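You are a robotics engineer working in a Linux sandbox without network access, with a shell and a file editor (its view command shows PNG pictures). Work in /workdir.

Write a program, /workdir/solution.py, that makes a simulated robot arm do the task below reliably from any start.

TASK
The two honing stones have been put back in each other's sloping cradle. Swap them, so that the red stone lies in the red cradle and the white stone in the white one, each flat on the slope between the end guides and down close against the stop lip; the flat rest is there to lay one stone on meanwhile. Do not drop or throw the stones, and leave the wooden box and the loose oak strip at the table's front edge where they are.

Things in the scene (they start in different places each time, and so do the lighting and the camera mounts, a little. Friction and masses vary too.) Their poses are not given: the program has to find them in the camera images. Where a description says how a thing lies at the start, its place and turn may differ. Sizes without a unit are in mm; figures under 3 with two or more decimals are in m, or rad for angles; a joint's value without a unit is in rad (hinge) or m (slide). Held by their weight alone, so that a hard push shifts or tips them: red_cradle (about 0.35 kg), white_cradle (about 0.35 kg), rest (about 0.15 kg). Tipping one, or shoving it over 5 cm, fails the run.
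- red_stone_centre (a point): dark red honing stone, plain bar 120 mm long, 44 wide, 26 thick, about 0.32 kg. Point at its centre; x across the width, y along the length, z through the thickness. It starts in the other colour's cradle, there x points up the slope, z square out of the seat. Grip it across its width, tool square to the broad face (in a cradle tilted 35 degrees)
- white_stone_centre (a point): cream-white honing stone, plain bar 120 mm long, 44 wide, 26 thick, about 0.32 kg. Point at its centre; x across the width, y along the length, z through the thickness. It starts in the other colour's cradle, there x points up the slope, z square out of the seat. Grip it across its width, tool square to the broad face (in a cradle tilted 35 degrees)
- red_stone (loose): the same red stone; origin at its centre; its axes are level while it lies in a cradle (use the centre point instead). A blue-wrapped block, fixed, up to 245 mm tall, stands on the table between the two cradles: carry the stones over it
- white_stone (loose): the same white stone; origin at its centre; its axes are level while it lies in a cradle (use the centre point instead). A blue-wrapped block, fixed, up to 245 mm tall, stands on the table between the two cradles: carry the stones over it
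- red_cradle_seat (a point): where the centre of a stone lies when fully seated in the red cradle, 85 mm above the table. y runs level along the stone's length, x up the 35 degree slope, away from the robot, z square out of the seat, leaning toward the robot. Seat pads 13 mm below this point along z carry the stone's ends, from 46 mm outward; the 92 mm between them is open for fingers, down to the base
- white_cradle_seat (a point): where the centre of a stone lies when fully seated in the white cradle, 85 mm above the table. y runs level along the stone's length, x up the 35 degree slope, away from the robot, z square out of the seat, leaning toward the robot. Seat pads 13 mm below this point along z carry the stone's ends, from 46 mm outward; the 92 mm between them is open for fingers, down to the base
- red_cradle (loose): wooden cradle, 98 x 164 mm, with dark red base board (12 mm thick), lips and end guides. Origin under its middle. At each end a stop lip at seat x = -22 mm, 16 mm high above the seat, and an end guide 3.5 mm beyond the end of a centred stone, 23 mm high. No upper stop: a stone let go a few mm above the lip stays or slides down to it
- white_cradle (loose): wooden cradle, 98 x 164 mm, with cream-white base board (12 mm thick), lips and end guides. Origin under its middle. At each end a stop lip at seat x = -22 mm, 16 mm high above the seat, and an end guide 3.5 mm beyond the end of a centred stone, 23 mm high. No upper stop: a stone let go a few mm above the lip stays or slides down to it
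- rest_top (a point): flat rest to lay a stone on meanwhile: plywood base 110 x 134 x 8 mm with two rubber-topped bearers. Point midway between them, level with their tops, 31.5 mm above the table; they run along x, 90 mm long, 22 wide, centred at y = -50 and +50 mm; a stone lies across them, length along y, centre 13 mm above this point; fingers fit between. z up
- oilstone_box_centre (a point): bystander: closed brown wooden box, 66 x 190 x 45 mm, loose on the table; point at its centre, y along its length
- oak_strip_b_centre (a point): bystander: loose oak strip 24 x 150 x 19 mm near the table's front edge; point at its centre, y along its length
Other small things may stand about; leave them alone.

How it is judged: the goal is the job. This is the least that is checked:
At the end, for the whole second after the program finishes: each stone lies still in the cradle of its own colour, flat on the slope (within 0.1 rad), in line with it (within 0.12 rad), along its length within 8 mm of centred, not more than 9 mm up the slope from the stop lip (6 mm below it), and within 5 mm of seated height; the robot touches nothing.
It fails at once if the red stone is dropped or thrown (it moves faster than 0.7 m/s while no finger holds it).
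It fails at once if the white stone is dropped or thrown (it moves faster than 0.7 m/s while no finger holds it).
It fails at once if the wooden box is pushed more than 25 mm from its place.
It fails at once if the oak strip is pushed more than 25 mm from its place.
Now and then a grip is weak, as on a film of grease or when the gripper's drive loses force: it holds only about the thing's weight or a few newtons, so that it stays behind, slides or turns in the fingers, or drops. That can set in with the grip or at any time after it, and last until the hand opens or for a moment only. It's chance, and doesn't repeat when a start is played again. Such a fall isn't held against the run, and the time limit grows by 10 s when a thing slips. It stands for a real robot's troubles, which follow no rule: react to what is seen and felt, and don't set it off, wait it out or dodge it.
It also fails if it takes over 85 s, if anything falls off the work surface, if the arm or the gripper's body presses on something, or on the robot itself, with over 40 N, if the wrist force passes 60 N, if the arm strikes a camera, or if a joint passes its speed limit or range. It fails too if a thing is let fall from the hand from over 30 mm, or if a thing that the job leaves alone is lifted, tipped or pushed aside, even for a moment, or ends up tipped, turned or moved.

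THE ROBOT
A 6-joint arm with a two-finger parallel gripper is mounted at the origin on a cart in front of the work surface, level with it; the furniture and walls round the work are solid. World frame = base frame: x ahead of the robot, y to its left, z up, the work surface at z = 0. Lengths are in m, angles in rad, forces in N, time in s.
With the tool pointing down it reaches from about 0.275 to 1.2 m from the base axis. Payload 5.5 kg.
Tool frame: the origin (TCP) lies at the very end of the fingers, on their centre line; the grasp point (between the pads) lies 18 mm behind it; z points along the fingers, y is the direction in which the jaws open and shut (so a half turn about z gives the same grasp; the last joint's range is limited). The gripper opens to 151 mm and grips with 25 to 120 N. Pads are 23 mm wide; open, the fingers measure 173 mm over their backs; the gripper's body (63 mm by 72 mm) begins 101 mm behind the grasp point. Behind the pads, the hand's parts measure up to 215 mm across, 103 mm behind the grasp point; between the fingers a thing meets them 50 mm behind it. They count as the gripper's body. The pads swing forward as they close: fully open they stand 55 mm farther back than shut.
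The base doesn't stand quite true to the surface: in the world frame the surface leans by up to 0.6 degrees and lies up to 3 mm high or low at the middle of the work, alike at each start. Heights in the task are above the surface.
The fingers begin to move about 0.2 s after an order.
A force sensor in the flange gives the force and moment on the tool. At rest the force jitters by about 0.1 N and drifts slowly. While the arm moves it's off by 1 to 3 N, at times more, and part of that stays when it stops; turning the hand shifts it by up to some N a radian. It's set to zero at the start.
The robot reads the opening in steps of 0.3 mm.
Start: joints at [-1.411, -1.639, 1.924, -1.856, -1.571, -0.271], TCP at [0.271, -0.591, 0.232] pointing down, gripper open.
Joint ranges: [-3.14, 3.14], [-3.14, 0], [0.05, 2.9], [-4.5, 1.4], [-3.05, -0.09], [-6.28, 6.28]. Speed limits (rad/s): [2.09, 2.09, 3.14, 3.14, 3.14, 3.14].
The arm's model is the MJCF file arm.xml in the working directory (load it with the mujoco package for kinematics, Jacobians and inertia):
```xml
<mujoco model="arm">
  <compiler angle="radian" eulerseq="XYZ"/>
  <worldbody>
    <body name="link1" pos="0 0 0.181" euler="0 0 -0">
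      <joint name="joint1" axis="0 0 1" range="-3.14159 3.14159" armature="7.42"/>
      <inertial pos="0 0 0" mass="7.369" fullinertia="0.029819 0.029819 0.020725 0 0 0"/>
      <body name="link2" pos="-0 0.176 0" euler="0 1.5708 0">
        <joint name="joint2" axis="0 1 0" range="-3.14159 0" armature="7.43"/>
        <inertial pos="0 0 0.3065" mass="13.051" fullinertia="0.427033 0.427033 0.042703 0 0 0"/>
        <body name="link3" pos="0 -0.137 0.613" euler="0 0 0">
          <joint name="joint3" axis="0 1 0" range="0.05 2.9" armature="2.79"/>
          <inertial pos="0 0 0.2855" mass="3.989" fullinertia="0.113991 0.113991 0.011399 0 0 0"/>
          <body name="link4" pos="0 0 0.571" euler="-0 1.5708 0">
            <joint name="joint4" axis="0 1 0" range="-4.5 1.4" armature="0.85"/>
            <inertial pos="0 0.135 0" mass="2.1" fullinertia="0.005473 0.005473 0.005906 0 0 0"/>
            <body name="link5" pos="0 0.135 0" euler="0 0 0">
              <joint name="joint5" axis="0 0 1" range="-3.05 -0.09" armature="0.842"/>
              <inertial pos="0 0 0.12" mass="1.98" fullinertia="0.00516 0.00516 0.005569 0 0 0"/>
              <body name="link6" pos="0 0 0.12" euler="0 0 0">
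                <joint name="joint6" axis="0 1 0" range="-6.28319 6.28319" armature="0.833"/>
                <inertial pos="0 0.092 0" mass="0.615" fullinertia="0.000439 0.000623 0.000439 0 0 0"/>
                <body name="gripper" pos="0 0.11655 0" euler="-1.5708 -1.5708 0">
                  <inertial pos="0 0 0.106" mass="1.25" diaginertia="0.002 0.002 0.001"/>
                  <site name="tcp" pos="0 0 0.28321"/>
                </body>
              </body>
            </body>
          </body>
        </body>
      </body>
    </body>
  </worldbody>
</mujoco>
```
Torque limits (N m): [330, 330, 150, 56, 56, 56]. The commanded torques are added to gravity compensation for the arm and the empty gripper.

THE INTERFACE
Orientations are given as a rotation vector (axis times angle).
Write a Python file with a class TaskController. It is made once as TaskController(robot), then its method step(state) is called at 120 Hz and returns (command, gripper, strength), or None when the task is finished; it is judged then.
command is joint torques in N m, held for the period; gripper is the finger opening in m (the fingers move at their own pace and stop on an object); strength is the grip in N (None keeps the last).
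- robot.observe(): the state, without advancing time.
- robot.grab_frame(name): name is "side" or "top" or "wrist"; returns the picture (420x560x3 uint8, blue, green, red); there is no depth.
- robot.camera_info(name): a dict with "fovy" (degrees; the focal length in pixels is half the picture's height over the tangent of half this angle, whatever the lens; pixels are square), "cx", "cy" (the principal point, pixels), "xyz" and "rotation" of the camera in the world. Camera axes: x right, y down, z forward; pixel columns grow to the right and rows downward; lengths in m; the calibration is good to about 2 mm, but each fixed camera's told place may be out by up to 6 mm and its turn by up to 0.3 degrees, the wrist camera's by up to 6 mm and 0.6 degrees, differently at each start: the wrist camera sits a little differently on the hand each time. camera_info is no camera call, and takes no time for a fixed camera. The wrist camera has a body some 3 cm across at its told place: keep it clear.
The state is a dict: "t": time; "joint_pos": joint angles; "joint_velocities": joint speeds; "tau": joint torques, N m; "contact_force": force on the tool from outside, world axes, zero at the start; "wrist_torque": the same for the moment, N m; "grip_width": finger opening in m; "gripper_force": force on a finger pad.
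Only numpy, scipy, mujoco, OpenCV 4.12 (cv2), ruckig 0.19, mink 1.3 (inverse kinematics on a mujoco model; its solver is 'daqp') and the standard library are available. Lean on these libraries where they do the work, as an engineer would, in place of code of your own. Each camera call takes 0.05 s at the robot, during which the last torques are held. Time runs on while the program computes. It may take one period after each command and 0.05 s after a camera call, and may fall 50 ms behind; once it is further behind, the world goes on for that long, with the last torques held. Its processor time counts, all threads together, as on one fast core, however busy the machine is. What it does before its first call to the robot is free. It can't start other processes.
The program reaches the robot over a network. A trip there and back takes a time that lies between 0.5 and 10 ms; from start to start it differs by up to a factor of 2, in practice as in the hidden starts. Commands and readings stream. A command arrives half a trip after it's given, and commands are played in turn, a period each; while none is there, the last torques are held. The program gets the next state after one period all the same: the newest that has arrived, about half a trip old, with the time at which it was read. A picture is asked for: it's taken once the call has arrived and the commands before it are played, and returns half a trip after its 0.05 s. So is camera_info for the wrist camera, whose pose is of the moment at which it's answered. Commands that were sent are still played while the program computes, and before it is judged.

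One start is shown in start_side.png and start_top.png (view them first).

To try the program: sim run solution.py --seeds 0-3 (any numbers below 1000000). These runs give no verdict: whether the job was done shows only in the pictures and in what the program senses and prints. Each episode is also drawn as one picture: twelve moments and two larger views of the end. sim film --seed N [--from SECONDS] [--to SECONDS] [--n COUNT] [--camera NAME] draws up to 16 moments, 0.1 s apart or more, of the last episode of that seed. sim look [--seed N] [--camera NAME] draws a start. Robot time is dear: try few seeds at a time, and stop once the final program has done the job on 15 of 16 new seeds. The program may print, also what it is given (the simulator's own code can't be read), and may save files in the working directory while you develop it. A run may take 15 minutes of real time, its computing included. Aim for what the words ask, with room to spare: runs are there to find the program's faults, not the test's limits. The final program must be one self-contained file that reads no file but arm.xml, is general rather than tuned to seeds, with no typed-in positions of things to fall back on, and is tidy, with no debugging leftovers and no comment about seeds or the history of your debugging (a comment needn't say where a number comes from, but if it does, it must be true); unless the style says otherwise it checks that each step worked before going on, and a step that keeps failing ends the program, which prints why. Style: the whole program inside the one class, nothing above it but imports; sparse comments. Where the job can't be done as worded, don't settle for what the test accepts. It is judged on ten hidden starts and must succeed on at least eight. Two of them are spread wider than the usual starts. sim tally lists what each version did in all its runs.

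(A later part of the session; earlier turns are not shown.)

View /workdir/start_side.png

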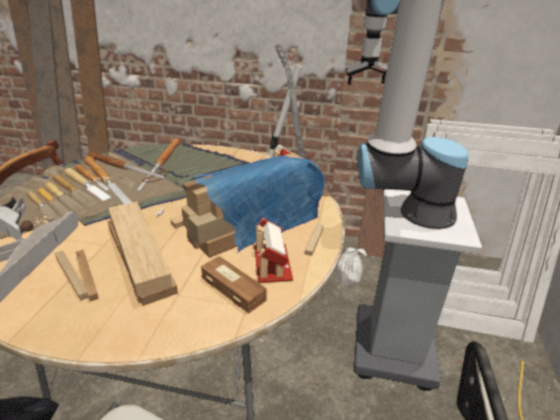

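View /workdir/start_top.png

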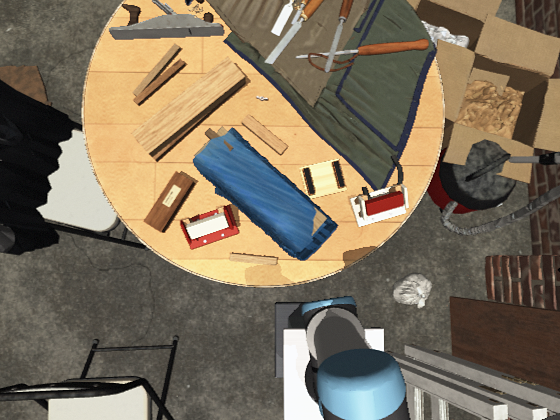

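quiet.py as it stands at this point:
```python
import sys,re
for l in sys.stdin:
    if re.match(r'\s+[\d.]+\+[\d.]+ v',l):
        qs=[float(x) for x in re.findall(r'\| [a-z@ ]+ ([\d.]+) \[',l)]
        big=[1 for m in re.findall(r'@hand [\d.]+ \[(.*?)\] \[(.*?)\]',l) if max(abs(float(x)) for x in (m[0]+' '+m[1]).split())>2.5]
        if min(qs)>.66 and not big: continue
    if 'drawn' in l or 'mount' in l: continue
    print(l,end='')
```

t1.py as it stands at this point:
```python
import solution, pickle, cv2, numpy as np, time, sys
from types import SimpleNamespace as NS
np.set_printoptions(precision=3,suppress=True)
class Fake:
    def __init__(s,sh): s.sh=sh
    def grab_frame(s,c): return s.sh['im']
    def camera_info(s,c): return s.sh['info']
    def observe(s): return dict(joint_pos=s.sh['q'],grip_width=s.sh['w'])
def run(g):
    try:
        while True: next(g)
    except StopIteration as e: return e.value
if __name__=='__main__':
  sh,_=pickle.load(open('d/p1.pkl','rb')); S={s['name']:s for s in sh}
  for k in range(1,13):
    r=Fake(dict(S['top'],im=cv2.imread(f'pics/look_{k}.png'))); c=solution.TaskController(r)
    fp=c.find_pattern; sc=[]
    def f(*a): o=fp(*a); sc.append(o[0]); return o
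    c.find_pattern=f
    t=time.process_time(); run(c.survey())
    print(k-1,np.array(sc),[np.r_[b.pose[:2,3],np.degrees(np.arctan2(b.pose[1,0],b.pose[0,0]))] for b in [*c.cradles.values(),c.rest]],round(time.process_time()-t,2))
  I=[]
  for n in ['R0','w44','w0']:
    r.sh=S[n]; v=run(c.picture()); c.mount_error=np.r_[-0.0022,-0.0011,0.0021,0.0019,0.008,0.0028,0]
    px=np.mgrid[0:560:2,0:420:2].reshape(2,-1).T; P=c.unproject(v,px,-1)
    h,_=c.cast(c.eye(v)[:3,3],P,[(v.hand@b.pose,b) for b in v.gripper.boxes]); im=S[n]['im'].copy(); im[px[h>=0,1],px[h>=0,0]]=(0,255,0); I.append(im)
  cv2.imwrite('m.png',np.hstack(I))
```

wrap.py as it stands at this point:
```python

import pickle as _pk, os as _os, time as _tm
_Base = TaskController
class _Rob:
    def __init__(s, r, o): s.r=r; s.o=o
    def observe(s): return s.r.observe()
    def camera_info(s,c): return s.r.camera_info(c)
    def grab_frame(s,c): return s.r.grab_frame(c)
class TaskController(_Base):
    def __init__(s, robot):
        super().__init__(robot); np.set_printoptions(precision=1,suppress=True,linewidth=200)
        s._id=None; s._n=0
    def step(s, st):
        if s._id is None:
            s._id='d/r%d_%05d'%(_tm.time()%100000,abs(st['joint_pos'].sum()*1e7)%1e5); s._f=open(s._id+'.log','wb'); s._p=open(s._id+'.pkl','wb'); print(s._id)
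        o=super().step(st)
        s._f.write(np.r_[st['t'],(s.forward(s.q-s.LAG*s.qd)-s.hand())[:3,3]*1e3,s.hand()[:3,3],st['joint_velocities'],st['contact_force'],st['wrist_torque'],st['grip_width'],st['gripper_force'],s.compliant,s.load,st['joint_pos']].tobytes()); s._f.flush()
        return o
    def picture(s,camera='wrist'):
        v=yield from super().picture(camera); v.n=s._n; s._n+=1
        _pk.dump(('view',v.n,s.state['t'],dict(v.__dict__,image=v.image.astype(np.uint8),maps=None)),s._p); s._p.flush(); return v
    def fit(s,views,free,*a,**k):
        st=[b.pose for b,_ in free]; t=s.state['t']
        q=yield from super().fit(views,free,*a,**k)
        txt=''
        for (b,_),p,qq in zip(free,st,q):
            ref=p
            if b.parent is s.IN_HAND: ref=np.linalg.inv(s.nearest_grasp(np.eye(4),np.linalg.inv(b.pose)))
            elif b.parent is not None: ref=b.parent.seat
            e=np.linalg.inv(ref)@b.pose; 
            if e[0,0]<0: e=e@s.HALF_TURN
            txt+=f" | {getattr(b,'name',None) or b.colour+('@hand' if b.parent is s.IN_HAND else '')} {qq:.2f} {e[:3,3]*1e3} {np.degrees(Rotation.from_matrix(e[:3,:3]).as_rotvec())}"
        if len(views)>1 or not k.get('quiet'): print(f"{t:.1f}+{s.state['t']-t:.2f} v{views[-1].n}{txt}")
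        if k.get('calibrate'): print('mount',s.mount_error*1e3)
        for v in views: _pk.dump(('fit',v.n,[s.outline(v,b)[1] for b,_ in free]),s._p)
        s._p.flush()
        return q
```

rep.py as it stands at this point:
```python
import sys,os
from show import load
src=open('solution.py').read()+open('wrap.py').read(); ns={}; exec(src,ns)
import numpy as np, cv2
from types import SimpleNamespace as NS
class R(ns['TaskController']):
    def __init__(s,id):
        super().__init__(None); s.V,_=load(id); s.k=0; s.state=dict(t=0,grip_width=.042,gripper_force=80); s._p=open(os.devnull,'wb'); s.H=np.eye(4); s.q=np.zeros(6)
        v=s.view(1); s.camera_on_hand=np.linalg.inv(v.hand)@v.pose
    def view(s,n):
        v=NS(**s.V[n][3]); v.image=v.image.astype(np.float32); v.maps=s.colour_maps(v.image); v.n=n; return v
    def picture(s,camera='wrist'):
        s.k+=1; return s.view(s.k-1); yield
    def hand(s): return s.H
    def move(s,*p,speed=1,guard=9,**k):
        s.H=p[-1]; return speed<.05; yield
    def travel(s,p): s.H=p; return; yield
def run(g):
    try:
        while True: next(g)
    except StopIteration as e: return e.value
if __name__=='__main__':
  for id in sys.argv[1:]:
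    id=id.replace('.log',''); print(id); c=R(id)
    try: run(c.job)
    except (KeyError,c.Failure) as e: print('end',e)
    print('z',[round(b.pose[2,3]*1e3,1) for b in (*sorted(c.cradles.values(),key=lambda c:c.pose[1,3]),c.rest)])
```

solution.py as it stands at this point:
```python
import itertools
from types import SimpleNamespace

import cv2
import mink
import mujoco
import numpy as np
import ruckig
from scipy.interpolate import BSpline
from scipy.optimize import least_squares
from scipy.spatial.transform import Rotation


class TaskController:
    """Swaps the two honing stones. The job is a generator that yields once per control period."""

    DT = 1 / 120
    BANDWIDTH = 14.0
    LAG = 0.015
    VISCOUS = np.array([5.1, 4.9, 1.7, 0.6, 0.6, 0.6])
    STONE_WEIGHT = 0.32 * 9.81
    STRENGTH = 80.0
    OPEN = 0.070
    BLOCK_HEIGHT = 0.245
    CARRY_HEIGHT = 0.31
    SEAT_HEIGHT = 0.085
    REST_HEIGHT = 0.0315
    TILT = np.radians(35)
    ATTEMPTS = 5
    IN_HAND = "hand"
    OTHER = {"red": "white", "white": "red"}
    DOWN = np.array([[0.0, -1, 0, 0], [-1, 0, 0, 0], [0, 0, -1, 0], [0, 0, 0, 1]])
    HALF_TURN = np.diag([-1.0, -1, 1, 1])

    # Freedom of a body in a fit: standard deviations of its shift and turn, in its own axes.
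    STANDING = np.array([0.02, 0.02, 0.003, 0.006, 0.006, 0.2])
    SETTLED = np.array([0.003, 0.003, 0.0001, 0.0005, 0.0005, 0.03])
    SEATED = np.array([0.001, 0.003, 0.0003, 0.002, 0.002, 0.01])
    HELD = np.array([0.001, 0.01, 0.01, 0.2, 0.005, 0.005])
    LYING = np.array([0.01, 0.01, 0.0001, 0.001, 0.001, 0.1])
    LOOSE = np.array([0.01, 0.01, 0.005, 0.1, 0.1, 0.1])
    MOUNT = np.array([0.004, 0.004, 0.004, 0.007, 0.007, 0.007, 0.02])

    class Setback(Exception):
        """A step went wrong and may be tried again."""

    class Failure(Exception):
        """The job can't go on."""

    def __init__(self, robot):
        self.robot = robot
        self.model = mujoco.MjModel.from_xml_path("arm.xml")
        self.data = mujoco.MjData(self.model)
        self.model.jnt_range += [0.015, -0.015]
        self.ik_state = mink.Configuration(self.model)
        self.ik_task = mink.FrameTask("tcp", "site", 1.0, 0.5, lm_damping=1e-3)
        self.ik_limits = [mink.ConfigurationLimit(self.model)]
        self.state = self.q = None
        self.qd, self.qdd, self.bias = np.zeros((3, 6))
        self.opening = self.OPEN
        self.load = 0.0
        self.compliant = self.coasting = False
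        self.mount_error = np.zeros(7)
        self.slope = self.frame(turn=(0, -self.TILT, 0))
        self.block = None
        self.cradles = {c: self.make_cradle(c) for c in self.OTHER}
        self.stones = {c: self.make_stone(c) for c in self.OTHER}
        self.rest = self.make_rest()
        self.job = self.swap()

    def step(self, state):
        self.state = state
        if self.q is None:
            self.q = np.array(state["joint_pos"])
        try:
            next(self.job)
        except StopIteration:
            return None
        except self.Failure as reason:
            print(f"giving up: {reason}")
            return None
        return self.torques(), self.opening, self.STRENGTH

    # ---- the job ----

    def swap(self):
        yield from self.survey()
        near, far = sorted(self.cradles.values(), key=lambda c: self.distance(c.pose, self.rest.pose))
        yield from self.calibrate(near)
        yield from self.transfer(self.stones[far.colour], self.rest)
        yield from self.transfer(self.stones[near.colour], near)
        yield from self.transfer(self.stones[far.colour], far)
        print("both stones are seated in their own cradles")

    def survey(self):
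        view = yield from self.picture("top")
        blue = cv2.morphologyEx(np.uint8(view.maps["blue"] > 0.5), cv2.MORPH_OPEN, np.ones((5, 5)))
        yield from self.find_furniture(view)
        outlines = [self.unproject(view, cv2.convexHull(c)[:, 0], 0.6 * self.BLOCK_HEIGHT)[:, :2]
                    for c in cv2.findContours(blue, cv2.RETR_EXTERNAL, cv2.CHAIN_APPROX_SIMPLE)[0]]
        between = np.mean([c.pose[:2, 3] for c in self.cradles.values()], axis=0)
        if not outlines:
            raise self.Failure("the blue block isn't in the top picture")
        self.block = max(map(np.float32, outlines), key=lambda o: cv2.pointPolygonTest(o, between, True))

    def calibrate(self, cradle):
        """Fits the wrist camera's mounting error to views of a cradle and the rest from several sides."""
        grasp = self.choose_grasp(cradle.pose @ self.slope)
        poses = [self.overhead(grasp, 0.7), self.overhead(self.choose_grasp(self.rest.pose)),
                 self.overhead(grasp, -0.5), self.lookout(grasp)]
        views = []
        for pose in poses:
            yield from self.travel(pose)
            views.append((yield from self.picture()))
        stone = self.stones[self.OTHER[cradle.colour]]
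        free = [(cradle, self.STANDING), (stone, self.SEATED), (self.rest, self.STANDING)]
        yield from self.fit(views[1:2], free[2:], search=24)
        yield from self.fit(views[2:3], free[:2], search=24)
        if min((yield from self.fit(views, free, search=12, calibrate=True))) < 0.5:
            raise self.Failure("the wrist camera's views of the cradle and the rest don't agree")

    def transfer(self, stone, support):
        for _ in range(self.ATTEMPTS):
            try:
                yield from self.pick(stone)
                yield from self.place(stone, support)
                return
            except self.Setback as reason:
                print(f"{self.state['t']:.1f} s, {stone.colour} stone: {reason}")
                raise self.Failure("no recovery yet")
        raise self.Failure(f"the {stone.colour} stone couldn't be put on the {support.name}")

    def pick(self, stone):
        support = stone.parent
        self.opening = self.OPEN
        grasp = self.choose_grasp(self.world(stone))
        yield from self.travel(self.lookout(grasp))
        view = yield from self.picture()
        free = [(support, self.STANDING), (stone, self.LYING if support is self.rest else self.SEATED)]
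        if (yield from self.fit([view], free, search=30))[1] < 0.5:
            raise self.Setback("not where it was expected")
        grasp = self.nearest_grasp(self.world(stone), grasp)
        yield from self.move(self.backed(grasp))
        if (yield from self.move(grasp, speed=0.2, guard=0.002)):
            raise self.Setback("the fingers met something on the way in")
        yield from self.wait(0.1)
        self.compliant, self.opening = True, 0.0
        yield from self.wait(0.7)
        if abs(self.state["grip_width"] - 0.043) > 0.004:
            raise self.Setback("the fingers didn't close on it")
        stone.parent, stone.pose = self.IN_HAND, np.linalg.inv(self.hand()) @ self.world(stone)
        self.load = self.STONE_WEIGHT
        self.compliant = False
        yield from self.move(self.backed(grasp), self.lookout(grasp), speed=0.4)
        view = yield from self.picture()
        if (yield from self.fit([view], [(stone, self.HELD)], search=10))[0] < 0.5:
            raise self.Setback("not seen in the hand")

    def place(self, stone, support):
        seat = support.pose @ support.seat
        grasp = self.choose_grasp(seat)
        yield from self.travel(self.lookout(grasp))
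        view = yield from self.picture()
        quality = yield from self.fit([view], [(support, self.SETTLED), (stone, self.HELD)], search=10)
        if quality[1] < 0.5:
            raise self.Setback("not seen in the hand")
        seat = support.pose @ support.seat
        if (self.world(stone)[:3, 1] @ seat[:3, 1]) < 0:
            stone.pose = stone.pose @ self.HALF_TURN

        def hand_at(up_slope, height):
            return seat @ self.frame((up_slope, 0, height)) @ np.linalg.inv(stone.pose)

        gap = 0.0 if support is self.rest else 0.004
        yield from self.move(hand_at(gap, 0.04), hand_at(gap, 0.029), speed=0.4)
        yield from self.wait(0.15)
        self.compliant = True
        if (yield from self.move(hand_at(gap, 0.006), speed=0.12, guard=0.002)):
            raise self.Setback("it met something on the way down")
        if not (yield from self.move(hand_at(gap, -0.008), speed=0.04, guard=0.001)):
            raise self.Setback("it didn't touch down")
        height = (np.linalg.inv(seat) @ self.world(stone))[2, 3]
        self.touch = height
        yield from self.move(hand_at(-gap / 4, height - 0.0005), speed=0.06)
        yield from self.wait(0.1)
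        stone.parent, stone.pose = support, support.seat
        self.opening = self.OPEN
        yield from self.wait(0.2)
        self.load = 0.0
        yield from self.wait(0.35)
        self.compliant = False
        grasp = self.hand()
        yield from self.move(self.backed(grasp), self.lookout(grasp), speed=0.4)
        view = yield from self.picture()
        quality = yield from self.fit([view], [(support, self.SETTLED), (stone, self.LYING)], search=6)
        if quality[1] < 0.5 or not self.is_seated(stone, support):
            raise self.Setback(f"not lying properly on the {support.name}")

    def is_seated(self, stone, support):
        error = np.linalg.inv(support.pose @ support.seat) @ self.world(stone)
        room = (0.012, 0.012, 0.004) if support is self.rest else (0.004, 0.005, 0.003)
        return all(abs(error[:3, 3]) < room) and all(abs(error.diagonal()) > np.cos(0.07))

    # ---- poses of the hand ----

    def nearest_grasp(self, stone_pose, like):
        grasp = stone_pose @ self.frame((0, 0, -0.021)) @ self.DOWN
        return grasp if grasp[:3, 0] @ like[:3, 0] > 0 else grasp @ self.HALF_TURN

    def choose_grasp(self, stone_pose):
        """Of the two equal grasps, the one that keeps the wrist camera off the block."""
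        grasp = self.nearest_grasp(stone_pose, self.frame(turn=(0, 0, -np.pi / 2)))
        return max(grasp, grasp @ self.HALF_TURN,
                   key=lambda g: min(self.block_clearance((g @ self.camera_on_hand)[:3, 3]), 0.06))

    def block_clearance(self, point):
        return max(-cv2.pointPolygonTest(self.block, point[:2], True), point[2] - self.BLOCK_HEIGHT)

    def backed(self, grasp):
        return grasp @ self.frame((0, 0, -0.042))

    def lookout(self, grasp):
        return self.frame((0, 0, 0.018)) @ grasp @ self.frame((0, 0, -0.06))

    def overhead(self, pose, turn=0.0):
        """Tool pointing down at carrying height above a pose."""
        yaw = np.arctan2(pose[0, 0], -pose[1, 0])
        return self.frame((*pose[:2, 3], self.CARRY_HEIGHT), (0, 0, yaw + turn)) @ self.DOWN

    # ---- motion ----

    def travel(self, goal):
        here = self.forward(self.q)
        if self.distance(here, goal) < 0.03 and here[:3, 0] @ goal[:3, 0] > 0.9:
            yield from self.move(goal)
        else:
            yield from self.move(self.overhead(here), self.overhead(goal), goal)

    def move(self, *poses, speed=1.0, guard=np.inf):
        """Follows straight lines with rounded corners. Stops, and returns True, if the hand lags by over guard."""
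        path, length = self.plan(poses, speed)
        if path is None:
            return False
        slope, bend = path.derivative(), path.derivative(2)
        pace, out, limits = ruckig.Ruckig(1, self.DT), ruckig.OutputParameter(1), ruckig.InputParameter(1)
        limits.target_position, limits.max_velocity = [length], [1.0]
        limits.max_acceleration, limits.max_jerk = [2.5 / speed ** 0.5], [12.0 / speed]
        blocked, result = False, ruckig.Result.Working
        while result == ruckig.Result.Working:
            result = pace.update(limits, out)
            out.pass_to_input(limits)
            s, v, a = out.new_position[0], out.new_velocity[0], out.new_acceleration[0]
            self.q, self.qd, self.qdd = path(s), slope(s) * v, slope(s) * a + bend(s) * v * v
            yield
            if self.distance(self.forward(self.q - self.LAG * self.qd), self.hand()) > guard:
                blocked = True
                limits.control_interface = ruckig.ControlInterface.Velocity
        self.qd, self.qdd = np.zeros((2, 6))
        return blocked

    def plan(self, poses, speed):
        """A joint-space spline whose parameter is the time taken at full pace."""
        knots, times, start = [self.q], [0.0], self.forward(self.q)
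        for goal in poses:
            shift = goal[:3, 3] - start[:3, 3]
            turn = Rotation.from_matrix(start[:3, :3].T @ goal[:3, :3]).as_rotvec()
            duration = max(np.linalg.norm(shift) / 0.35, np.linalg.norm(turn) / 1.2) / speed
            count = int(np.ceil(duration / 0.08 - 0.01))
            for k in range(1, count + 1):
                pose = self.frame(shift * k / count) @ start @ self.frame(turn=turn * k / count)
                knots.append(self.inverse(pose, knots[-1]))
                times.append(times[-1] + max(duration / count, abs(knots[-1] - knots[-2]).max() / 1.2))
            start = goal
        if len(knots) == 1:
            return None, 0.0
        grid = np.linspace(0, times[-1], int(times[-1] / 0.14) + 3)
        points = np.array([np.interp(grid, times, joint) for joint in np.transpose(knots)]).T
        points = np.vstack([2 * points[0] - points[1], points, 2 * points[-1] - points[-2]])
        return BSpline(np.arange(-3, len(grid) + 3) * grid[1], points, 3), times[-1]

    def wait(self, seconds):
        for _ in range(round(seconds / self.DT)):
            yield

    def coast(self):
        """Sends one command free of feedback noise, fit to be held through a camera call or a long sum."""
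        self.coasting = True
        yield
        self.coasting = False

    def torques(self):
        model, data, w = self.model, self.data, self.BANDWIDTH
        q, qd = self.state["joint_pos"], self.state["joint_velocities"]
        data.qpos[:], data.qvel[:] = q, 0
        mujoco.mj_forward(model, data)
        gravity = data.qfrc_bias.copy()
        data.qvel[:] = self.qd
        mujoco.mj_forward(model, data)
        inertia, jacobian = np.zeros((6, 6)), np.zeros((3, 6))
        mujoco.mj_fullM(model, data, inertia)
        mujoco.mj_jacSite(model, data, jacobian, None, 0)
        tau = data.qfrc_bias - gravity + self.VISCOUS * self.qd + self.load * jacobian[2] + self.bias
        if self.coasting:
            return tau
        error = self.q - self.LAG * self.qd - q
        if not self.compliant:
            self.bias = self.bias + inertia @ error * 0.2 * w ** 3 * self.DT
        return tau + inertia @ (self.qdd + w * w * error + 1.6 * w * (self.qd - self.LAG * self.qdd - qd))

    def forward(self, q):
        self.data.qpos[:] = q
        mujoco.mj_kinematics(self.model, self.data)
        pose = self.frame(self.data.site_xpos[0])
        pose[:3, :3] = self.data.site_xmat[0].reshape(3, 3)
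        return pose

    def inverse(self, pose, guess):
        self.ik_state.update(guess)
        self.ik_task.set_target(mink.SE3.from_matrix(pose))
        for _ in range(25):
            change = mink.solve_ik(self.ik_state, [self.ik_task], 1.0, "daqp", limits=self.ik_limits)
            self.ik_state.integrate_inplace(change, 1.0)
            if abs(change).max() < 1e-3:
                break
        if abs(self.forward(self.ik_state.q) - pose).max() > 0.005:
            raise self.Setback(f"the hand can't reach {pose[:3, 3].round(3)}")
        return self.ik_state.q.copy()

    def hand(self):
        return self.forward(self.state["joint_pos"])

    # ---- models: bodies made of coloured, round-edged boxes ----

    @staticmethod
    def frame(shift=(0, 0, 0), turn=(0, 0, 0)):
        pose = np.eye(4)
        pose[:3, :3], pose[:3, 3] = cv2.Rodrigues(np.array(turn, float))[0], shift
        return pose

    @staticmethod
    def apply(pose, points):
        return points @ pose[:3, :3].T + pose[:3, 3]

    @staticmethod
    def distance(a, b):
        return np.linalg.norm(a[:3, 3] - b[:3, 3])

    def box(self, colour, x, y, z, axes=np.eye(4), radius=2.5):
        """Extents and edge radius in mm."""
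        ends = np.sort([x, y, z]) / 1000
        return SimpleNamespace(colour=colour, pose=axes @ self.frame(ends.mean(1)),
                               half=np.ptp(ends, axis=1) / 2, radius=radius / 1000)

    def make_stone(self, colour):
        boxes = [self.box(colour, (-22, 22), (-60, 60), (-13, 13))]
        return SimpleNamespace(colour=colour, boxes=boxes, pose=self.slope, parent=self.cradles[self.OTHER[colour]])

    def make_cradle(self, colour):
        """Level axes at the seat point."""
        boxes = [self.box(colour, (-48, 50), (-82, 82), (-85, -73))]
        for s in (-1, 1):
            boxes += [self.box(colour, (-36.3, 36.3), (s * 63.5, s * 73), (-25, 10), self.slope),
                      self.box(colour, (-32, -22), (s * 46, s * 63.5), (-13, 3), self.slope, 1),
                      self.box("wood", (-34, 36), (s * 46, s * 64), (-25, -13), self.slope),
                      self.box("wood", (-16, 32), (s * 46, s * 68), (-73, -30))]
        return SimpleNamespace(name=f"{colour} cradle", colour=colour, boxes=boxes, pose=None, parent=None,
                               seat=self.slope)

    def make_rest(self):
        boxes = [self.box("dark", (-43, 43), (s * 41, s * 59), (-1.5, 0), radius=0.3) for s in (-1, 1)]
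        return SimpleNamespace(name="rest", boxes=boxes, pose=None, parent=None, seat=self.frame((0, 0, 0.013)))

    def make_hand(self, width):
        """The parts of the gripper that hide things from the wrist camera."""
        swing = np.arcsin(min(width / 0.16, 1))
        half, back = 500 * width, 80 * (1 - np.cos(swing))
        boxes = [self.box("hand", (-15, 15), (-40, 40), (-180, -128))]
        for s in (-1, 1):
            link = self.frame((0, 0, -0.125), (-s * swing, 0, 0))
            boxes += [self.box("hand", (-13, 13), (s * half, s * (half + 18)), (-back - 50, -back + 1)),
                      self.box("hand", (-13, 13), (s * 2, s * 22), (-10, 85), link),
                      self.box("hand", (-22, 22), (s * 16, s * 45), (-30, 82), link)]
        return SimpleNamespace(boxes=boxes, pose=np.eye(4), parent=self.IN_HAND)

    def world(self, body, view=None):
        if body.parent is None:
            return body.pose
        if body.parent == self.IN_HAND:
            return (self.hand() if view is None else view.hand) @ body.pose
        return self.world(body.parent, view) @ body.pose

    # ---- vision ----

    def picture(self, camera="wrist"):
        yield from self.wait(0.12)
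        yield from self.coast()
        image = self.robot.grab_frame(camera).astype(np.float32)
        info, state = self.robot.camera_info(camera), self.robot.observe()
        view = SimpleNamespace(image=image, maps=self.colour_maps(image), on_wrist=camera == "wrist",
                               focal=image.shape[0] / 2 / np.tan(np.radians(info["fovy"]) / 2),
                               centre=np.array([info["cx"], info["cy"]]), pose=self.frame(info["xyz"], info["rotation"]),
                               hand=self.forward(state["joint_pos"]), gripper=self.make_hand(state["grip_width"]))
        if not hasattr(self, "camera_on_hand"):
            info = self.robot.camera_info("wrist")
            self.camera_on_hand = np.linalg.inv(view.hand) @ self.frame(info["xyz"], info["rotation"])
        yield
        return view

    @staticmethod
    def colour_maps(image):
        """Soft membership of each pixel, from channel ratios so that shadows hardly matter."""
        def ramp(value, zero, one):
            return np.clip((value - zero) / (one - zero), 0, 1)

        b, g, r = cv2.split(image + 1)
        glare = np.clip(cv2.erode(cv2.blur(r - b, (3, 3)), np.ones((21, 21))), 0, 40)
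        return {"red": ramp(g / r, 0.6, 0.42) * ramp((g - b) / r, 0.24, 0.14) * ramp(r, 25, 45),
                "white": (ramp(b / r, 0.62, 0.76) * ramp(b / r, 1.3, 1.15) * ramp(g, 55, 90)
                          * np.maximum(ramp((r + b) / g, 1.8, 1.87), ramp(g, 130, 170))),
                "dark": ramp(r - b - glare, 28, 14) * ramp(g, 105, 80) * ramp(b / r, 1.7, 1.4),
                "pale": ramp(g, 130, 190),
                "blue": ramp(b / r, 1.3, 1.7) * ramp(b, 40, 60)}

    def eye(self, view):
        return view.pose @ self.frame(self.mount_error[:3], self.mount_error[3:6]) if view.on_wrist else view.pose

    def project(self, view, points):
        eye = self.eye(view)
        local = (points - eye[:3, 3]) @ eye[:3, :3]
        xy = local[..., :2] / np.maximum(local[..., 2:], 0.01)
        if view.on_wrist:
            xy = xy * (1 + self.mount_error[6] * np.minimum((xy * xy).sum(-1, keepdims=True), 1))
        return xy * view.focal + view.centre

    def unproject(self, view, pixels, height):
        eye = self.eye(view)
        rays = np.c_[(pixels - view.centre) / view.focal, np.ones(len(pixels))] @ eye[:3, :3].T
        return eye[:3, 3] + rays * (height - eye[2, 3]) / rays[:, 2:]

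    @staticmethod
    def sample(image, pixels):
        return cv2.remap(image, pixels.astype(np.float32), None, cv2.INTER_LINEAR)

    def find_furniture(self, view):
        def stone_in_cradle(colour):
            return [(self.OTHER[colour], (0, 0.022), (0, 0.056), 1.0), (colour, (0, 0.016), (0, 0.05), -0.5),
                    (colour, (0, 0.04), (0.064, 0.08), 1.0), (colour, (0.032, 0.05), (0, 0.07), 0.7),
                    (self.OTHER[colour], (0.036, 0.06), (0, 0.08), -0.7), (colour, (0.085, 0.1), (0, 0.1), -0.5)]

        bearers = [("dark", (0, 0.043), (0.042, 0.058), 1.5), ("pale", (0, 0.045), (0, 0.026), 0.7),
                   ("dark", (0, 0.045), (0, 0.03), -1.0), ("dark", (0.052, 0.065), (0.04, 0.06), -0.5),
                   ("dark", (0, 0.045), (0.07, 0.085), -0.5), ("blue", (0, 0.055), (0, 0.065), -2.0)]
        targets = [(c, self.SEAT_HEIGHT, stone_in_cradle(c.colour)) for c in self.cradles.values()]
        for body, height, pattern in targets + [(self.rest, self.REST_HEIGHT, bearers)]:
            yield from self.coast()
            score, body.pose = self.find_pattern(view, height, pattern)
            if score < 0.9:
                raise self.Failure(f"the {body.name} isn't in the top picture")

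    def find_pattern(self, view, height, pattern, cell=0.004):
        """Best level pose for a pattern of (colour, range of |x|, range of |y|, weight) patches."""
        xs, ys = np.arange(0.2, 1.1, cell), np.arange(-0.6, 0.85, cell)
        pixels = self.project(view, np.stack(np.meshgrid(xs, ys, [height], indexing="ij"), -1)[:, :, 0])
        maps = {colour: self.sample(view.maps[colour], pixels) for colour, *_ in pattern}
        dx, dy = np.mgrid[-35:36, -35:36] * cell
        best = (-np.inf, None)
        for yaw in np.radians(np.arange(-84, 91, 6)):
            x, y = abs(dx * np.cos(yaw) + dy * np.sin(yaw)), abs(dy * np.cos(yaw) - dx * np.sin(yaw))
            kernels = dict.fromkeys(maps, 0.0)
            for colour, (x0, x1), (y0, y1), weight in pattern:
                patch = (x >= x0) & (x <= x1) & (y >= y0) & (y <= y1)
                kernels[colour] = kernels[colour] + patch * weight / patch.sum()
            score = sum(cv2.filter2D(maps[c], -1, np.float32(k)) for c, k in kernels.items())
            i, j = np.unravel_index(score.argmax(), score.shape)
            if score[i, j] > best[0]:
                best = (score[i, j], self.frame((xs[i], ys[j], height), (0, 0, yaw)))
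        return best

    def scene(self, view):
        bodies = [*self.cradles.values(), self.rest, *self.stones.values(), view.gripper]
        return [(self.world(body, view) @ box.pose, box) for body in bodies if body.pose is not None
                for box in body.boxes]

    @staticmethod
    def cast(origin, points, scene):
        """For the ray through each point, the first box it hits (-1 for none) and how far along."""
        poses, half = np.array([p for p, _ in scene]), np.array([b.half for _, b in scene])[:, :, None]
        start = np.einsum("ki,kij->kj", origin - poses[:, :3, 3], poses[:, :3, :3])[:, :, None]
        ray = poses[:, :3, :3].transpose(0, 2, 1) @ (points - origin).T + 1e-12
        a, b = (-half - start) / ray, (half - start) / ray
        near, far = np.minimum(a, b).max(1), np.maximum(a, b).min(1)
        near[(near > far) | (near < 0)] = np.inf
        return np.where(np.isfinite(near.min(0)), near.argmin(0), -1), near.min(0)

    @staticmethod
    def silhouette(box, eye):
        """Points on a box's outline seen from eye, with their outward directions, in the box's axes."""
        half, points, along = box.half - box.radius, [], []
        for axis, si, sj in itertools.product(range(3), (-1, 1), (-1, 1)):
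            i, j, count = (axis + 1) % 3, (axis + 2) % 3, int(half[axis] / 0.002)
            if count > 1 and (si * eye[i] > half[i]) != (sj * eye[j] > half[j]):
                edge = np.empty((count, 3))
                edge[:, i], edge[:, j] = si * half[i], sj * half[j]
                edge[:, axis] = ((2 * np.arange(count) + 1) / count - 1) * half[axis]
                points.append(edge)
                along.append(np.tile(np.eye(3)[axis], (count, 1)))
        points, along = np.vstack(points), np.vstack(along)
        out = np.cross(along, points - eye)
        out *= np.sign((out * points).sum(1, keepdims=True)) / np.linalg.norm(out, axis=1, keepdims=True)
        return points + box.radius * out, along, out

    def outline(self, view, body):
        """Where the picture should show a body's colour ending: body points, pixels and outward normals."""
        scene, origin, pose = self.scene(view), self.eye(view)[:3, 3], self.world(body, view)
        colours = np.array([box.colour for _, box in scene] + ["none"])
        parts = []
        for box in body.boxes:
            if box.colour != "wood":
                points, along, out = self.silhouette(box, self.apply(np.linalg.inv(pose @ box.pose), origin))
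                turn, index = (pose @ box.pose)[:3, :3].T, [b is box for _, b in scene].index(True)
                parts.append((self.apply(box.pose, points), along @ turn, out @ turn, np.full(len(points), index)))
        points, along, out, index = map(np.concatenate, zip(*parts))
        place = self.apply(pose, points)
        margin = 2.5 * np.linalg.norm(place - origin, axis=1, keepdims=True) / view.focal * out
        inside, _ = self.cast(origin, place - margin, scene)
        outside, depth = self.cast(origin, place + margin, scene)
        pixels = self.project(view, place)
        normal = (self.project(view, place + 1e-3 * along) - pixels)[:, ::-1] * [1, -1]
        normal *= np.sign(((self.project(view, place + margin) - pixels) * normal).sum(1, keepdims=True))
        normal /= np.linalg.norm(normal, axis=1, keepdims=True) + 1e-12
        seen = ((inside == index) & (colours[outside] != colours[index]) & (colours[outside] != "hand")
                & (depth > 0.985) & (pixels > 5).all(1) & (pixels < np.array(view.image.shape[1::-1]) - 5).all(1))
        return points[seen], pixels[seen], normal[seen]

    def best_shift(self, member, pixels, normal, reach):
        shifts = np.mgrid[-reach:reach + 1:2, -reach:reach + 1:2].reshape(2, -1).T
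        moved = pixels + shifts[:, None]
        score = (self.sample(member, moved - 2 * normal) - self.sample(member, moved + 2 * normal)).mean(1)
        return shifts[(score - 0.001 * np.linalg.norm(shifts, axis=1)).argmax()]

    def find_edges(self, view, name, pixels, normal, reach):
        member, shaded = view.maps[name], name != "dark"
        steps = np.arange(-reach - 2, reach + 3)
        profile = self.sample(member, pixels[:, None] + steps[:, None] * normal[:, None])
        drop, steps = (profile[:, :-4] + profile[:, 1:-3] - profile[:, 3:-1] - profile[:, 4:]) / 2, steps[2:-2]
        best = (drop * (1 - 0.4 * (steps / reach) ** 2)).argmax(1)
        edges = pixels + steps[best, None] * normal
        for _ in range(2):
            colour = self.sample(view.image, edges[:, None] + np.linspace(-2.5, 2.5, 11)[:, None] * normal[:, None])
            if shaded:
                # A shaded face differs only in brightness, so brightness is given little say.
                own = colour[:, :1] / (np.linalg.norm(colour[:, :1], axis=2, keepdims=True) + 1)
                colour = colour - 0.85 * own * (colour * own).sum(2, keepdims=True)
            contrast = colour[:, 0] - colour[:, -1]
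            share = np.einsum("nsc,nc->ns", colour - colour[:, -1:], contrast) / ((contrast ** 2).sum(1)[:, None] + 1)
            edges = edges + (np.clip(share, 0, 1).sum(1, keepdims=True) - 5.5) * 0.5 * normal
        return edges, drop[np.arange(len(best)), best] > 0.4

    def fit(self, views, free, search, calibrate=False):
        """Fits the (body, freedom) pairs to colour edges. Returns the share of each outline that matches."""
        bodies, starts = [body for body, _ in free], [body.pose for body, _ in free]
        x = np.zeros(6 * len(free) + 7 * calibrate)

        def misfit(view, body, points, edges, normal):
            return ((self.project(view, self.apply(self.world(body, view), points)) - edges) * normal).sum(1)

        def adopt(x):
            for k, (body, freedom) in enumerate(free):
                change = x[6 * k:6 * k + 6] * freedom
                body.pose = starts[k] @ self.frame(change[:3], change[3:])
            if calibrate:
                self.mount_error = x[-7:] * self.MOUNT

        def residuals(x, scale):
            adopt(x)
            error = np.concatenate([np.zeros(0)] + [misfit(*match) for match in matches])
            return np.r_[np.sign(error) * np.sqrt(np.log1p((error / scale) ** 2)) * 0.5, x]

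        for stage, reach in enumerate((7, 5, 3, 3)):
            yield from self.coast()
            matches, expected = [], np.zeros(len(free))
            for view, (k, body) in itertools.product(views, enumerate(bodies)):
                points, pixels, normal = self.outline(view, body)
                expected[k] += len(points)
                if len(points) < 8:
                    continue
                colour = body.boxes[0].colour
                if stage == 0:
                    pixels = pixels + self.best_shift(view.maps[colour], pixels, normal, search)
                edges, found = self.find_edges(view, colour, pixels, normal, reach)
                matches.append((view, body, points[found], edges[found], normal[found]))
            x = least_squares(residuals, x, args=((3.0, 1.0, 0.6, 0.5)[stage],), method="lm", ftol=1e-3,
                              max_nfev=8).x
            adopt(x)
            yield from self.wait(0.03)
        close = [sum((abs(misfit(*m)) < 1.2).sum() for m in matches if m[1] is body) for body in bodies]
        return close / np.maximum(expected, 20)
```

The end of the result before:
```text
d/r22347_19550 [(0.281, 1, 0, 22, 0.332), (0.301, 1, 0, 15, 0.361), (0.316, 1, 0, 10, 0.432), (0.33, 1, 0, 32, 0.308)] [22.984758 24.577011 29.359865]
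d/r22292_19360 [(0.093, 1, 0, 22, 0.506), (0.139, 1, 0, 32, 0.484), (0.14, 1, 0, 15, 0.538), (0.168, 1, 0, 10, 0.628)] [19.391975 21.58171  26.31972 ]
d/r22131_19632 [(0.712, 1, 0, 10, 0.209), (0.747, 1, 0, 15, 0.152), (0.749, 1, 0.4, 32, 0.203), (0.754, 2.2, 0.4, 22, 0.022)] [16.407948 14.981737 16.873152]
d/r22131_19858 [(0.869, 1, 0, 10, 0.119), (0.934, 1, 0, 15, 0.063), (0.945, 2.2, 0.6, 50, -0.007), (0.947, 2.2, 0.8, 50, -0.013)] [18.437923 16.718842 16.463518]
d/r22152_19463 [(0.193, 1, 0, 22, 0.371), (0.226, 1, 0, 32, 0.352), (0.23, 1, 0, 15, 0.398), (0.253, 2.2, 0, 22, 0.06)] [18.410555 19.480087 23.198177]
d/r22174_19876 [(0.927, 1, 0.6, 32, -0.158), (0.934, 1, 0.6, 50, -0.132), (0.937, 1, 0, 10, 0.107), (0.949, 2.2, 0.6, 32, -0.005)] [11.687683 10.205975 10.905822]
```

```bash
cd /workdir; python - <<'E'
s=open('solution.py').read()
def rep(a,b,n=1):
    global s
    assert s.count(a)>=1,a
    s=s.replace(a,b)
def between(a,b,new):
    global s
    i=s.index(a); j=s.index(b,i); s=s[:i]+new+s[j:]
between('        return {"red": ramp','                "dark"','''        greyish = ramp(b / r, 0.62, 0.76) * ramp(b / r, 1.3, 1.15) * ramp(g, 55, 90)
        ungreen = np.maximum(ramp(cv2.blur((r + b) / g, (3, 3)), 1.8, 1.87), ramp(g, 130, 170))
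        return {"red": ramp((r - g - 1.5 * abs(g - b)) / (r + 20), 0.08, 0.24) * ramp(r - g, 16, 30),
                "white": greyish * ungreen * (1 + 0.6 * ramp(g, 110, 230)),
''')
rep('maps = {colour: self.sample(view.maps[colour], pixels) for','maps = {colour: np.minimum(self.sample(view.maps[colour], pixels), 1) for')
rep("import least_squares","import differential_evolution, least_squares")
rep("        self.block = None\n","        self.block = self.first_view = self.camera_on_hand = None\n")
rep('if not hasattr(self, "camera_on_hand"):','if self.camera_on_hand is None:')
rep('''        view = yield from self.picture("top")
        blue''','''        view = self.first_view = yield from self.picture("top")
        blue''')
between("    def transfer(","    def is_seated",'''    def transfer(self, stone, support):
        lost = False
        for _ in range(self.ATTEMPTS):
            try:
                if lost:
                    yield from self.find(stone)
                    if self.is_seated(stone, support):
                        return
                if stone.parent != self.IN_HAND:
                    yield from self.pick(stone)
                yield from self.place(stone, support)
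                return
            except self.Setback as reason:
                print(f"{self.state['t']:.1f} s, {stone.colour} stone: {reason}")
            lost = stone.parent != self.IN_HAND or self.stone_is_gone()
            if lost:
                yield from self.release(stone, None, self.world(stone))
            self.compliant = False
            if self.hand()[2, 3] < self.CARRY_HEIGHT - 0.06:
                yield from self.move(self.backed(self.hand()), speed=0.3)
        raise self.Failure(f"the {stone.colour} stone couldn't be put on the {support.name}")

    def pick(self, stone):
        support = stone.parent
        grasp = self.choose_grasp(self.world(stone), on_table=support is None)
        grip = np.linalg.inv(self.world(stone)) @ grasp
        yield from self.travel(self.lookout(grasp))
        view = yield from self.picture()
        free = [(stone, self.LYING if support in (None, self.rest) else self.SEATED)]
        if support is not None:
            free.append((support, self.STANDING))
        if (yield from self.fit([view], free, search=36))[0] < self.MATCH:
            raise self.Setback("not where it was expected")
        grasp = self.world(stone) @ grip
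        yield from self.move(self.backed(grasp))
        if (yield from self.move(grasp, speed=0.2, guard=0.002)):
            raise self.Setback("the fingers met something on the way in")
        yield from self.wait(0.1)
        self.compliant, self.opening = True, 0.0
        yield from self.wait(0.6)
        if abs(self.state["grip_width"] - 0.043) > 0.004:
            raise self.Setback("the fingers didn't close on it")
        origin = stone.pose
        stone.parent, stone.pose = self.IN_HAND, np.linalg.inv(grip)
        self.load, self.compliant = self.STONE_WEIGHT, False
        weak = yield from self.move(self.backed(grasp), self.lookout(grasp), speed=0.3, until=self.grip_is_weak)
        if not weak:
            yield from self.measure_in_hand(stone, (yield from self.picture()))
        if weak or self.distance(stone.pose, np.linalg.inv(grip)) > 0.008:
            self.compliant = True
            yield from self.move(grasp @ self.frame((0, 0, (np.linalg.inv(grasp) @ self.hand())[2, 3])), speed=0.3)
            yield from self.move(grasp, speed=0.15, guard=0.002)
            yield from self.release(stone, support, origin)
            raise self.Setback("the grip was weak, so it was put back")

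    def measure_in_hand(self, stone, view):
        before = stone.pose
        if (yield from self.fit([view], [(stone, self.HELD)], search=12))[0] < 0.65:
            stone.pose = before
            yield from self.search(stone, [view], (0.001, 0.05, 0.03, 1.2, 0.01, 0.01))
            if (yield from self.fit([view], [(stone, self.HELD)], search=4))[0] < self.MATCH:
                stone.pose = before
                raise self.Setback("not seen in the hand")

    def place(self, stone, support):
        yield from self.travel(self.lookout(self.choose_grasp(support.pose @ support.seat)))
        view = yield from self.picture()
        yield from self.measure_in_hand(stone, view)
        if (yield from self.fit([view], [(support, self.SETTLED)], search=20))[0] < 0.3:
            raise self.Setback(f"the {support.name} isn't where it was")
        seat = support.pose @ support.seat
        if self.world(stone)[:3, 1] @ seat[:3, 1] < 0:
            stone.pose = stone.pose @ self.HALF_TURN

        def hand_at(up_slope, height):
            return seat @ self.frame((up_slope, 0, height)) @ np.linalg.inv(stone.pose)

        # Come down just clear of the lip, feel for the seat, then slide down to the lip.
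        gap = 0.0 if support is self.rest else 0.004
        yield from self.move(hand_at(gap, 0.04), hand_at(gap, 0.029), speed=0.4)
        yield from self.wait(0.15)
        self.compliant = True
        if (yield from self.move(hand_at(gap, 0.006), speed=0.12, guard=0.002)):
            raise self.Setback("it met something on the way down")
        yield from self.move(hand_at(gap, -0.008), speed=0.04, guard=0.001)
        height = (np.linalg.inv(seat) @ self.world(stone))[2, 3]
        yield from self.move(hand_at(-gap / 4, height - 0.0005), speed=0.06)
        yield from self.release(stone, support, support.seat)
        grasp = self.hand()
        yield from self.move(self.backed(grasp), self.lookout(grasp), speed=0.4)
        view = yield from self.picture()
        match = yield from self.fit([view], [(stone, self.LYING), (support, self.SETTLED)], search=6)
        if match[0] < self.MATCH or not self.is_seated(stone, support):
            raise self.Setback(f"not lying properly on the {support.name}")

    def release(self, stone, parent, pose):
        stone.parent, stone.pose = parent, pose
        if self.opening != self.OPEN:
            self.opening = self.OPEN
            yield from self.wait(0.2)
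            self.load = 0.0
            yield from self.wait(0.35)
            if self.state["gripper_force"] > 5:
                raise self.Failure("the gripper didn't open")
        self.compliant = False

    def grip_is_weak(self):
        return self.state["gripper_force"] < 0.5 * self.STRENGTH

    def stone_is_gone(self):
        return self.load > 0 and self.state["grip_width"] < 0.036

    def find(self, stone):
        """Looks for a stone whose pose is in doubt: first where it was, then over the whole table."""
        last = self.world(stone)
        supports = [*self.cradles.values(), self.rest]
        if min(self.distance(last, s.pose) for s in supports) < 0.09:
            if (yield from self.inspect(stone, last[:3, 3], 0.05)):
                return
        yield from self.travel(self.overhead(self.first_view.hand))
        top = yield from self.picture("top")
        then, now = (np.minimum(v.maps[stone.colour], 1) for v in (self.first_view, top))
        fresh = np.uint8(now - cv2.dilate(then, np.ones((3, 3))) > 0.5)
        _, _, stats, centres = cv2.connectedComponentsWithStats(cv2.morphologyEx(fresh, cv2.MORPH_OPEN, np.ones((4, 4))))
        places = self.unproject(top, centres[1:], 0.03)[np.argsort(-stats[1:, cv2.CC_STAT_AREA])]
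        places = [p for p in places if p[0] > 0.27 and np.hypot(*p[:2]) < 1.1
                  and all(np.hypot(*(p - s.pose[:3, 3])[:2]) > 0.04 for s in self.occupied(stone))]
        for place in places[:2] + [s.pose[:3, 3] for s in supports if s not in self.occupied(stone)]:
            if (yield from self.inspect(stone, place, 0.07)):
                return
        raise self.Failure(f"the {stone.colour} stone can't be found")

    def occupied(self, stone):
        return [self.stones[self.OTHER[stone.colour]].parent]

    def inspect(self, stone, place, spread):
        """Finds a stone in any attitude near a place from two wrist views. Returns whether it was there."""
        stone.parent, views = None, []
        ceiling = self.BLOCK_HEIGHT + 0.03 if self.block_clearance(place * [1, 1, 0]) < 0.03 else 0.14
        for side in (-0.06, 0.06):
            yield from self.travel(self.frame((place[0] + side, place[1], self.CARRY_HEIGHT + ceiling / 2 - 0.07))
                                   @ self.DOWN)
            views.append((yield from self.picture()))
        stone.pose = self.frame((*place[:2], ceiling / 2))
        yield from self.search(stone, views, (spread, spread, ceiling / 2, 0.9, 1.6, 1.6))
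        if (yield from self.fit(views, [(stone, self.LOOSE)], search=4))[0] < 0.55:
            return False
        if stone.pose[2, 2] < 0:
            stone.pose = stone.pose @ np.diag([-1.0, 1, -1, 1])
        if stone.pose[2, 2] < np.cos(0.9):
            raise self.Failure(f"the {stone.colour} stone has landed on its edge, where it can't be gripped")
        for support in (*self.cradles.values(), self.rest):
            if self.distance(stone.pose, support.pose @ support.seat) < 0.1:
                yield from self.fit(views, [(support, self.SETTLED)], search=12)
            if self.is_seated(stone, support):
                stone.parent, stone.pose = support, np.linalg.inv(support.pose) @ stone.pose
                break
        return True

''')
between("    def nearest_grasp","    def block_clearance",'''    def choose_grasp(self, stone_pose, on_table=False):
        """Of the two equal grasps, the one that keeps the wrist camera off the block."""
        grasp = stone_pose @ self.frame((0, 0, -0.012 if on_table else -0.021)) @ self.DOWN
        if grasp[1, 0] > 0:
            grasp = grasp @ self.HALF_TURN
        return max(grasp, grasp @ self.HALF_TURN,
                   key=lambda g: min(self.block_clearance((g @ self.camera_on_hand)[:3, 3]), 0.06))

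''')
rep('''    def overhead(self, pose, turn=0.0):
        """Tool pointing down at carrying height above a pose."""''','''    def overhead(self, pose, turn=0.0, height=CARRY_HEIGHT):
        """Tool pointing down above a pose."""''')
rep("(*pose[:2, 3], self.CARRY_HEIGHT), (0, 0, yaw","(*pose[:2, 3], max(height, pose[2, 3])), (0, 0, yaw")
between("    def travel(","        path, length",'''    def travel(self, goal):
        here = self.forward(self.q)
        alike = here[:3, 0] @ goal[:3, 0] > 0.5
        if self.distance(here, goal) < 0.06 and alike:
            yield from self.move(goal)
            return
        room = [self.block_clearance(p * [1, 1, 0]) for p in np.linspace(here[:3, 3], goal[:3, 3], 20)]
        beside_block = min(room) > max(0.07, min(room[0], room[-1], 0.15) - 0.005)
        height = 0.19 if alike and beside_block and self.distance(here, goal) < 0.35 else self.CARRY_HEIGHT
        yield from self.move(self.overhead(here, 0, height), self.overhead(goal, 0, height), goal)

    def move(self, *poses, speed=1.0, guard=np.inf, until=bool):
        """Follows straight lines with rounded corners.

        Stops short and returns True if the hand lags by more than guard, or until() holds.
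        """
''')
rep('''            if self.distance(self.forward(self.q - self.LAG * self.qd), self.hand()) > guard:''','''            lag = self.distance(self.forward(self.q - self.LAG * self.qd), self.hand())
            if lag > guard or until() or self.stone_is_gone():''')
rep('''        return blocked
''','''        if self.stone_is_gone():
            raise self.Setback("it slipped out of the fingers")
        return blocked
''')
rep("    ATTEMPTS = 5\n","    ATTEMPTS = 5\n    MATCH = 0.45\n")
rep("calibrate=True))) < 0.5","calibrate=True))) < 0.35")
s+='''
    def search(self, stone, views, spans):
        """Global search round the stone's pose for the one whose silhouette best covers its colour."""
        half, grid = stone.boxes[0].half, np.array([[-0.8, -0.4, 0, 0.4, 0.8], [-0.7, 0, 0.7]], object)
        points, normals = [], []
        for axis, sign in itertools.product(range(3), (-1, 1)):
            ticks = [[sign] if k == axis else (np.arange(n) + 0.5) / n * 2 - 1 for k, n in enumerate((4, 9, 3))]
            face = np.array(list(itertools.product(*ticks))) * half
            points.append(face)
            normals.append(np.tile(np.eye(3)[axis] * sign * half.prod() / half[axis] / len(face), (len(face), 1)))
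        points, normals = np.vstack(points), np.vstack(normals)
        worth = [self.worth_map(view, stone) for view in views]

        def rotations(x):
            return Rotation.from_euler("yxz", x[[4, 3, 5]].T).as_matrix()

        def cost(x):
            total, turns = 0.0, np.swapaxes(rotations(x), -1, -2)
            for view, value in zip(views, worth):
                base = self.world(stone, view)
                place = self.apply(base, points @ turns + x[:3].T[..., None, :])
                ray = self.eye(view)[:3, 3] - place
                solid_angle = np.maximum((normals @ turns @ base[:3, :3].T * ray).sum(-1), 0) / (ray * ray).sum(-1) ** 1.5
                total = total - (self.sample(value, self.project(view, place)) * solid_angle).sum(-1)
            return total

        yield from self.coast()
        best = differential_evolution(cost, [(-s, s) for s in spans], strategy="randtobest1bin", popsize=30, maxiter=50,
                                      tol=0, polish=False, vectorized=True, updating="deferred", seed=0).x
        change = self.frame(best[:3])
        change[:3, :3] = rotations(best)
        stone.pose = stone.pose @ change
        yield from self.wait(0.3)

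    def worth_map(self, view, stone):
        """Positive on the stone's colour, negative off it, and neutral where its cradle or the hand explains it."""
        value = 2 * np.minimum(view.maps[stone.colour], 1) - 1
        corners = np.array(list(itertools.product((-1, 1), repeat=3)))
        for pose, box in self.scene(view):
            if box is not stone.boxes[0] and box.colour in (stone.colour, "hand"):
                mask = np.zeros(value.shape, np.uint8)
                pixels = self.project(view, self.apply(pose, corners * (box.half + 0.002)))
                cv2.fillConvexPoly(mask, cv2.convexHull(np.int32(pixels)), 1)
                value[mask > 0] = 0 if box.colour == "hand" else np.minimum(value[mask > 0], 0.1)
        return cv2.GaussianBlur(value, (0, 0), 2.5)
'''
rep("half, grid = stone.boxes[0].half, np.array([[-0.8, -0.4, 0, 0.4, 0.8], [-0.7, 0, 0.7]], object)\n        points, normals = [], []","half, points, normals = stone.boxes[0].half, [], []")
rep("free = [(stone, self.LYING if support in (None, self.rest) else self.SEATED)]","free = [(stone, self.LYING if support is None or support is self.rest else self.SEATED)]")
rep("for s in supports if s not in self.occupied(stone)]","for s in supports if s is not taken]")
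rep("and all(np.hypot(*(p - s.pose[:3, 3])[:2]) > 0.04 for s in self.occupied(stone))]","and np.hypot(*(p - taken.pose[:3, 3])[:2]) > 0.06]")
rep("        supports = [*self.cradles.values(), self.rest]\n","        supports, taken = [*self.cradles.values(), self.rest], self.stones[self.OTHER[stone.colour]].parent\n")
between("    def occupied","    def inspect","")
open('solution.py','w').write(s)
w=open('wrap.py').read()
w=w.replace("np.linalg.inv(s.nearest_grasp(np.eye(4),np.linalg.inv(b.pose)))","np.linalg.inv(s.frame((0,0,-.021))@s.DOWN)")
w=w.replace("        if len(views)>1 or","        if free[0][0].parent is None and not hasattr(free[0][0],'name'): txt+=f' LOOSE {free[0][0].pose[:3,3]*1e3} z{free[0][0].pose[:3,2]*100} y{free[0][0].pose[:3,1]*100}'\n        if len(views)>1 or")
w=w.replace("            if e[0,0]<0: e=e@s.HALF_TURN","            if e[2,2]<0: e=e@np.diag([-1.,1,-1,1])\n            if e[0,0]<0: e=e@s.HALF_TURN")
open('wrap.py','w').write(w)
E
sed -i 's/def travel(s,p)/def travel(s,p)/' rep.py; python rep.py d/r221*.log d/r22[23]*.log > out2.txt; sed 's/^0.0+/ 0.0+/' out2.txt | python quiet.py; python t1.py | head -12
```

```text
d/r22131_19390
end the gripper didn't open
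z [np.float64(85.6), np.float64(85.0), np.float64(31.5)]
d/r22131_19496
end the gripper didn't open
z [np.float64(85.4), np.float64(85.0), np.float64(31.5)]
d/r22131_19632
end the gripper didn't open
z [np.float64(84.6), np.float64(85.0), np.float64(31.8)]
d/r22131_19858
end the gripper didn't open
z [np.float64(85.6), np.float64(85.0), np.float64(32.0)]
d/r22152_19463
end the gripper didn't open
z [np.float64(85.1), np.float64(85.0), np.float64(31.2)]
d/r22174_19876
end the gripper didn't open
z [np.float64(85.1), np.float64(85.0), np.float64(31.3)]
d/r22292_19360
end the gripper didn't open
z [np.float64(86.0), np.float64(85.0), np.float64(32.9)]
d/r22292_19537
end the gripper didn't open
z [np.float64(87.0), np.float64(85.0), np.float64(32.2)]
d/r22292_19874
 0.0+0.00 v6 | white@hand 0.93 [ 0.6 -0.3 -3.1] [-0.5 -0.  -0. ]
 0.0+0.00 v7 | white@hand 1.00 [ 1.  -0.1 -5. ] [ 1.8 -0.1  0.2]
end the gripper didn't open
z [np.float64(86.3), np.float64(85.0), np.float64(33.6)]
d/r22292_19928
end the gripper didn't open
z [np.float64(84.9), np.float64(85.0), np.float64(32.3)]
d/r22343_19470
end the gripper didn't open
z [np.float64(85.1), np.float64(85.0), np.float64(31.5)]
d/r22344_19530
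end the gripper didn't open
z [np.float64(85.0), np.float64(85.0), np.float64(32.9)]
d/r22344_19709
end the gripper didn't open
z [np.float64(85.5), np.float64(85.0), np.float64(32.5)]
d/r22347_19550
end the gripper didn't open
z [np.float64(85.9), np.float64(85.0), np.float64(32.4)]
0 [2.106 2.349 1.89 ] [array([ 0.528, -0.124,  6.   ]), array([ 0.444,  0.396, 24.   ]), array([  0.672,   0.016, -18.   ])] 0.88
1 [2.299 2.106 1.801] [array([ 0.444,  0.388, 30.   ]), array([ 0.572, -0.12 , 12.   ]), array([ 0.696,  0.04 , 18.   ])] 0.89
2 [1.935 2.268 1.841] [array([ 0.648, -0.136, 12.   ]), array([ 0.504,  0.448, 12.   ]), array([  0.66 ,   0.056, -12.   ])] 0.91
3 [2.143 2.126 1.896] [array([ 0.5  ,  0.452, 18.   ]), array([ 0.592, -0.132, 12.   ]), array([  0.692,   0.052, -18.   ])] 0.87
4 [2.145 2.122 1.725] [array([ 0.448,  0.468, 24.   ]), array([ 0.5  , -0.044, 12.   ]), array([ 0.656,  0.04 , -6.   ])] 0.88
5 [2.138 1.953 1.75 ] [array([ 0.456,  0.372, 12.   ]), array([ 0.608, -0.132,  6.   ]), array([0.672, 0.072, 6.   ])] 0.88
6 [1.883 2.28  1.861] [array([ 0.584, -0.12 , 12.   ]), array([ 0.5  ,  0.404, 12.   ]), array([ 0.676,  0.076, 18.   ])] 0.89
7 [2.193 2.076 1.854] [array([ 0.52 ,  0.456, 12.   ]), array([ 0.596, -0.124, 24.   ]), array([ 0.716,  0.096, -6.   ])] 0.89
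8 [1.997 2.236 1.801] [array([ 0.456, -0.028, 30.   ]), array([ 0.436,  0.428, 18.   ]), array([ 0.676,  0.076, 30.   ])] 0.88
9 [2.059 2.328 1.884] [array([ 0.544, -0.112,  6.   ]), array([ 0.488,  0.388, 24.   ]), array([ 0.664,  0.04 , 24.   ])] 0.88
10 [2.172 2.007 1.699] [array([ 0.444,  0.368, 18.   ]), array([ 0.536, -0.064, 12.   ]), array([ 0.68 ,  0.056, 12.   ])] 0.88
11 [2.025 2.332 1.875] [array([ 0.56 , -0.152,  6.   ]), array([ 0.416,  0.372, 12.   ]), array([ 0.652,  0.068, 30.   ])] 0.88
```

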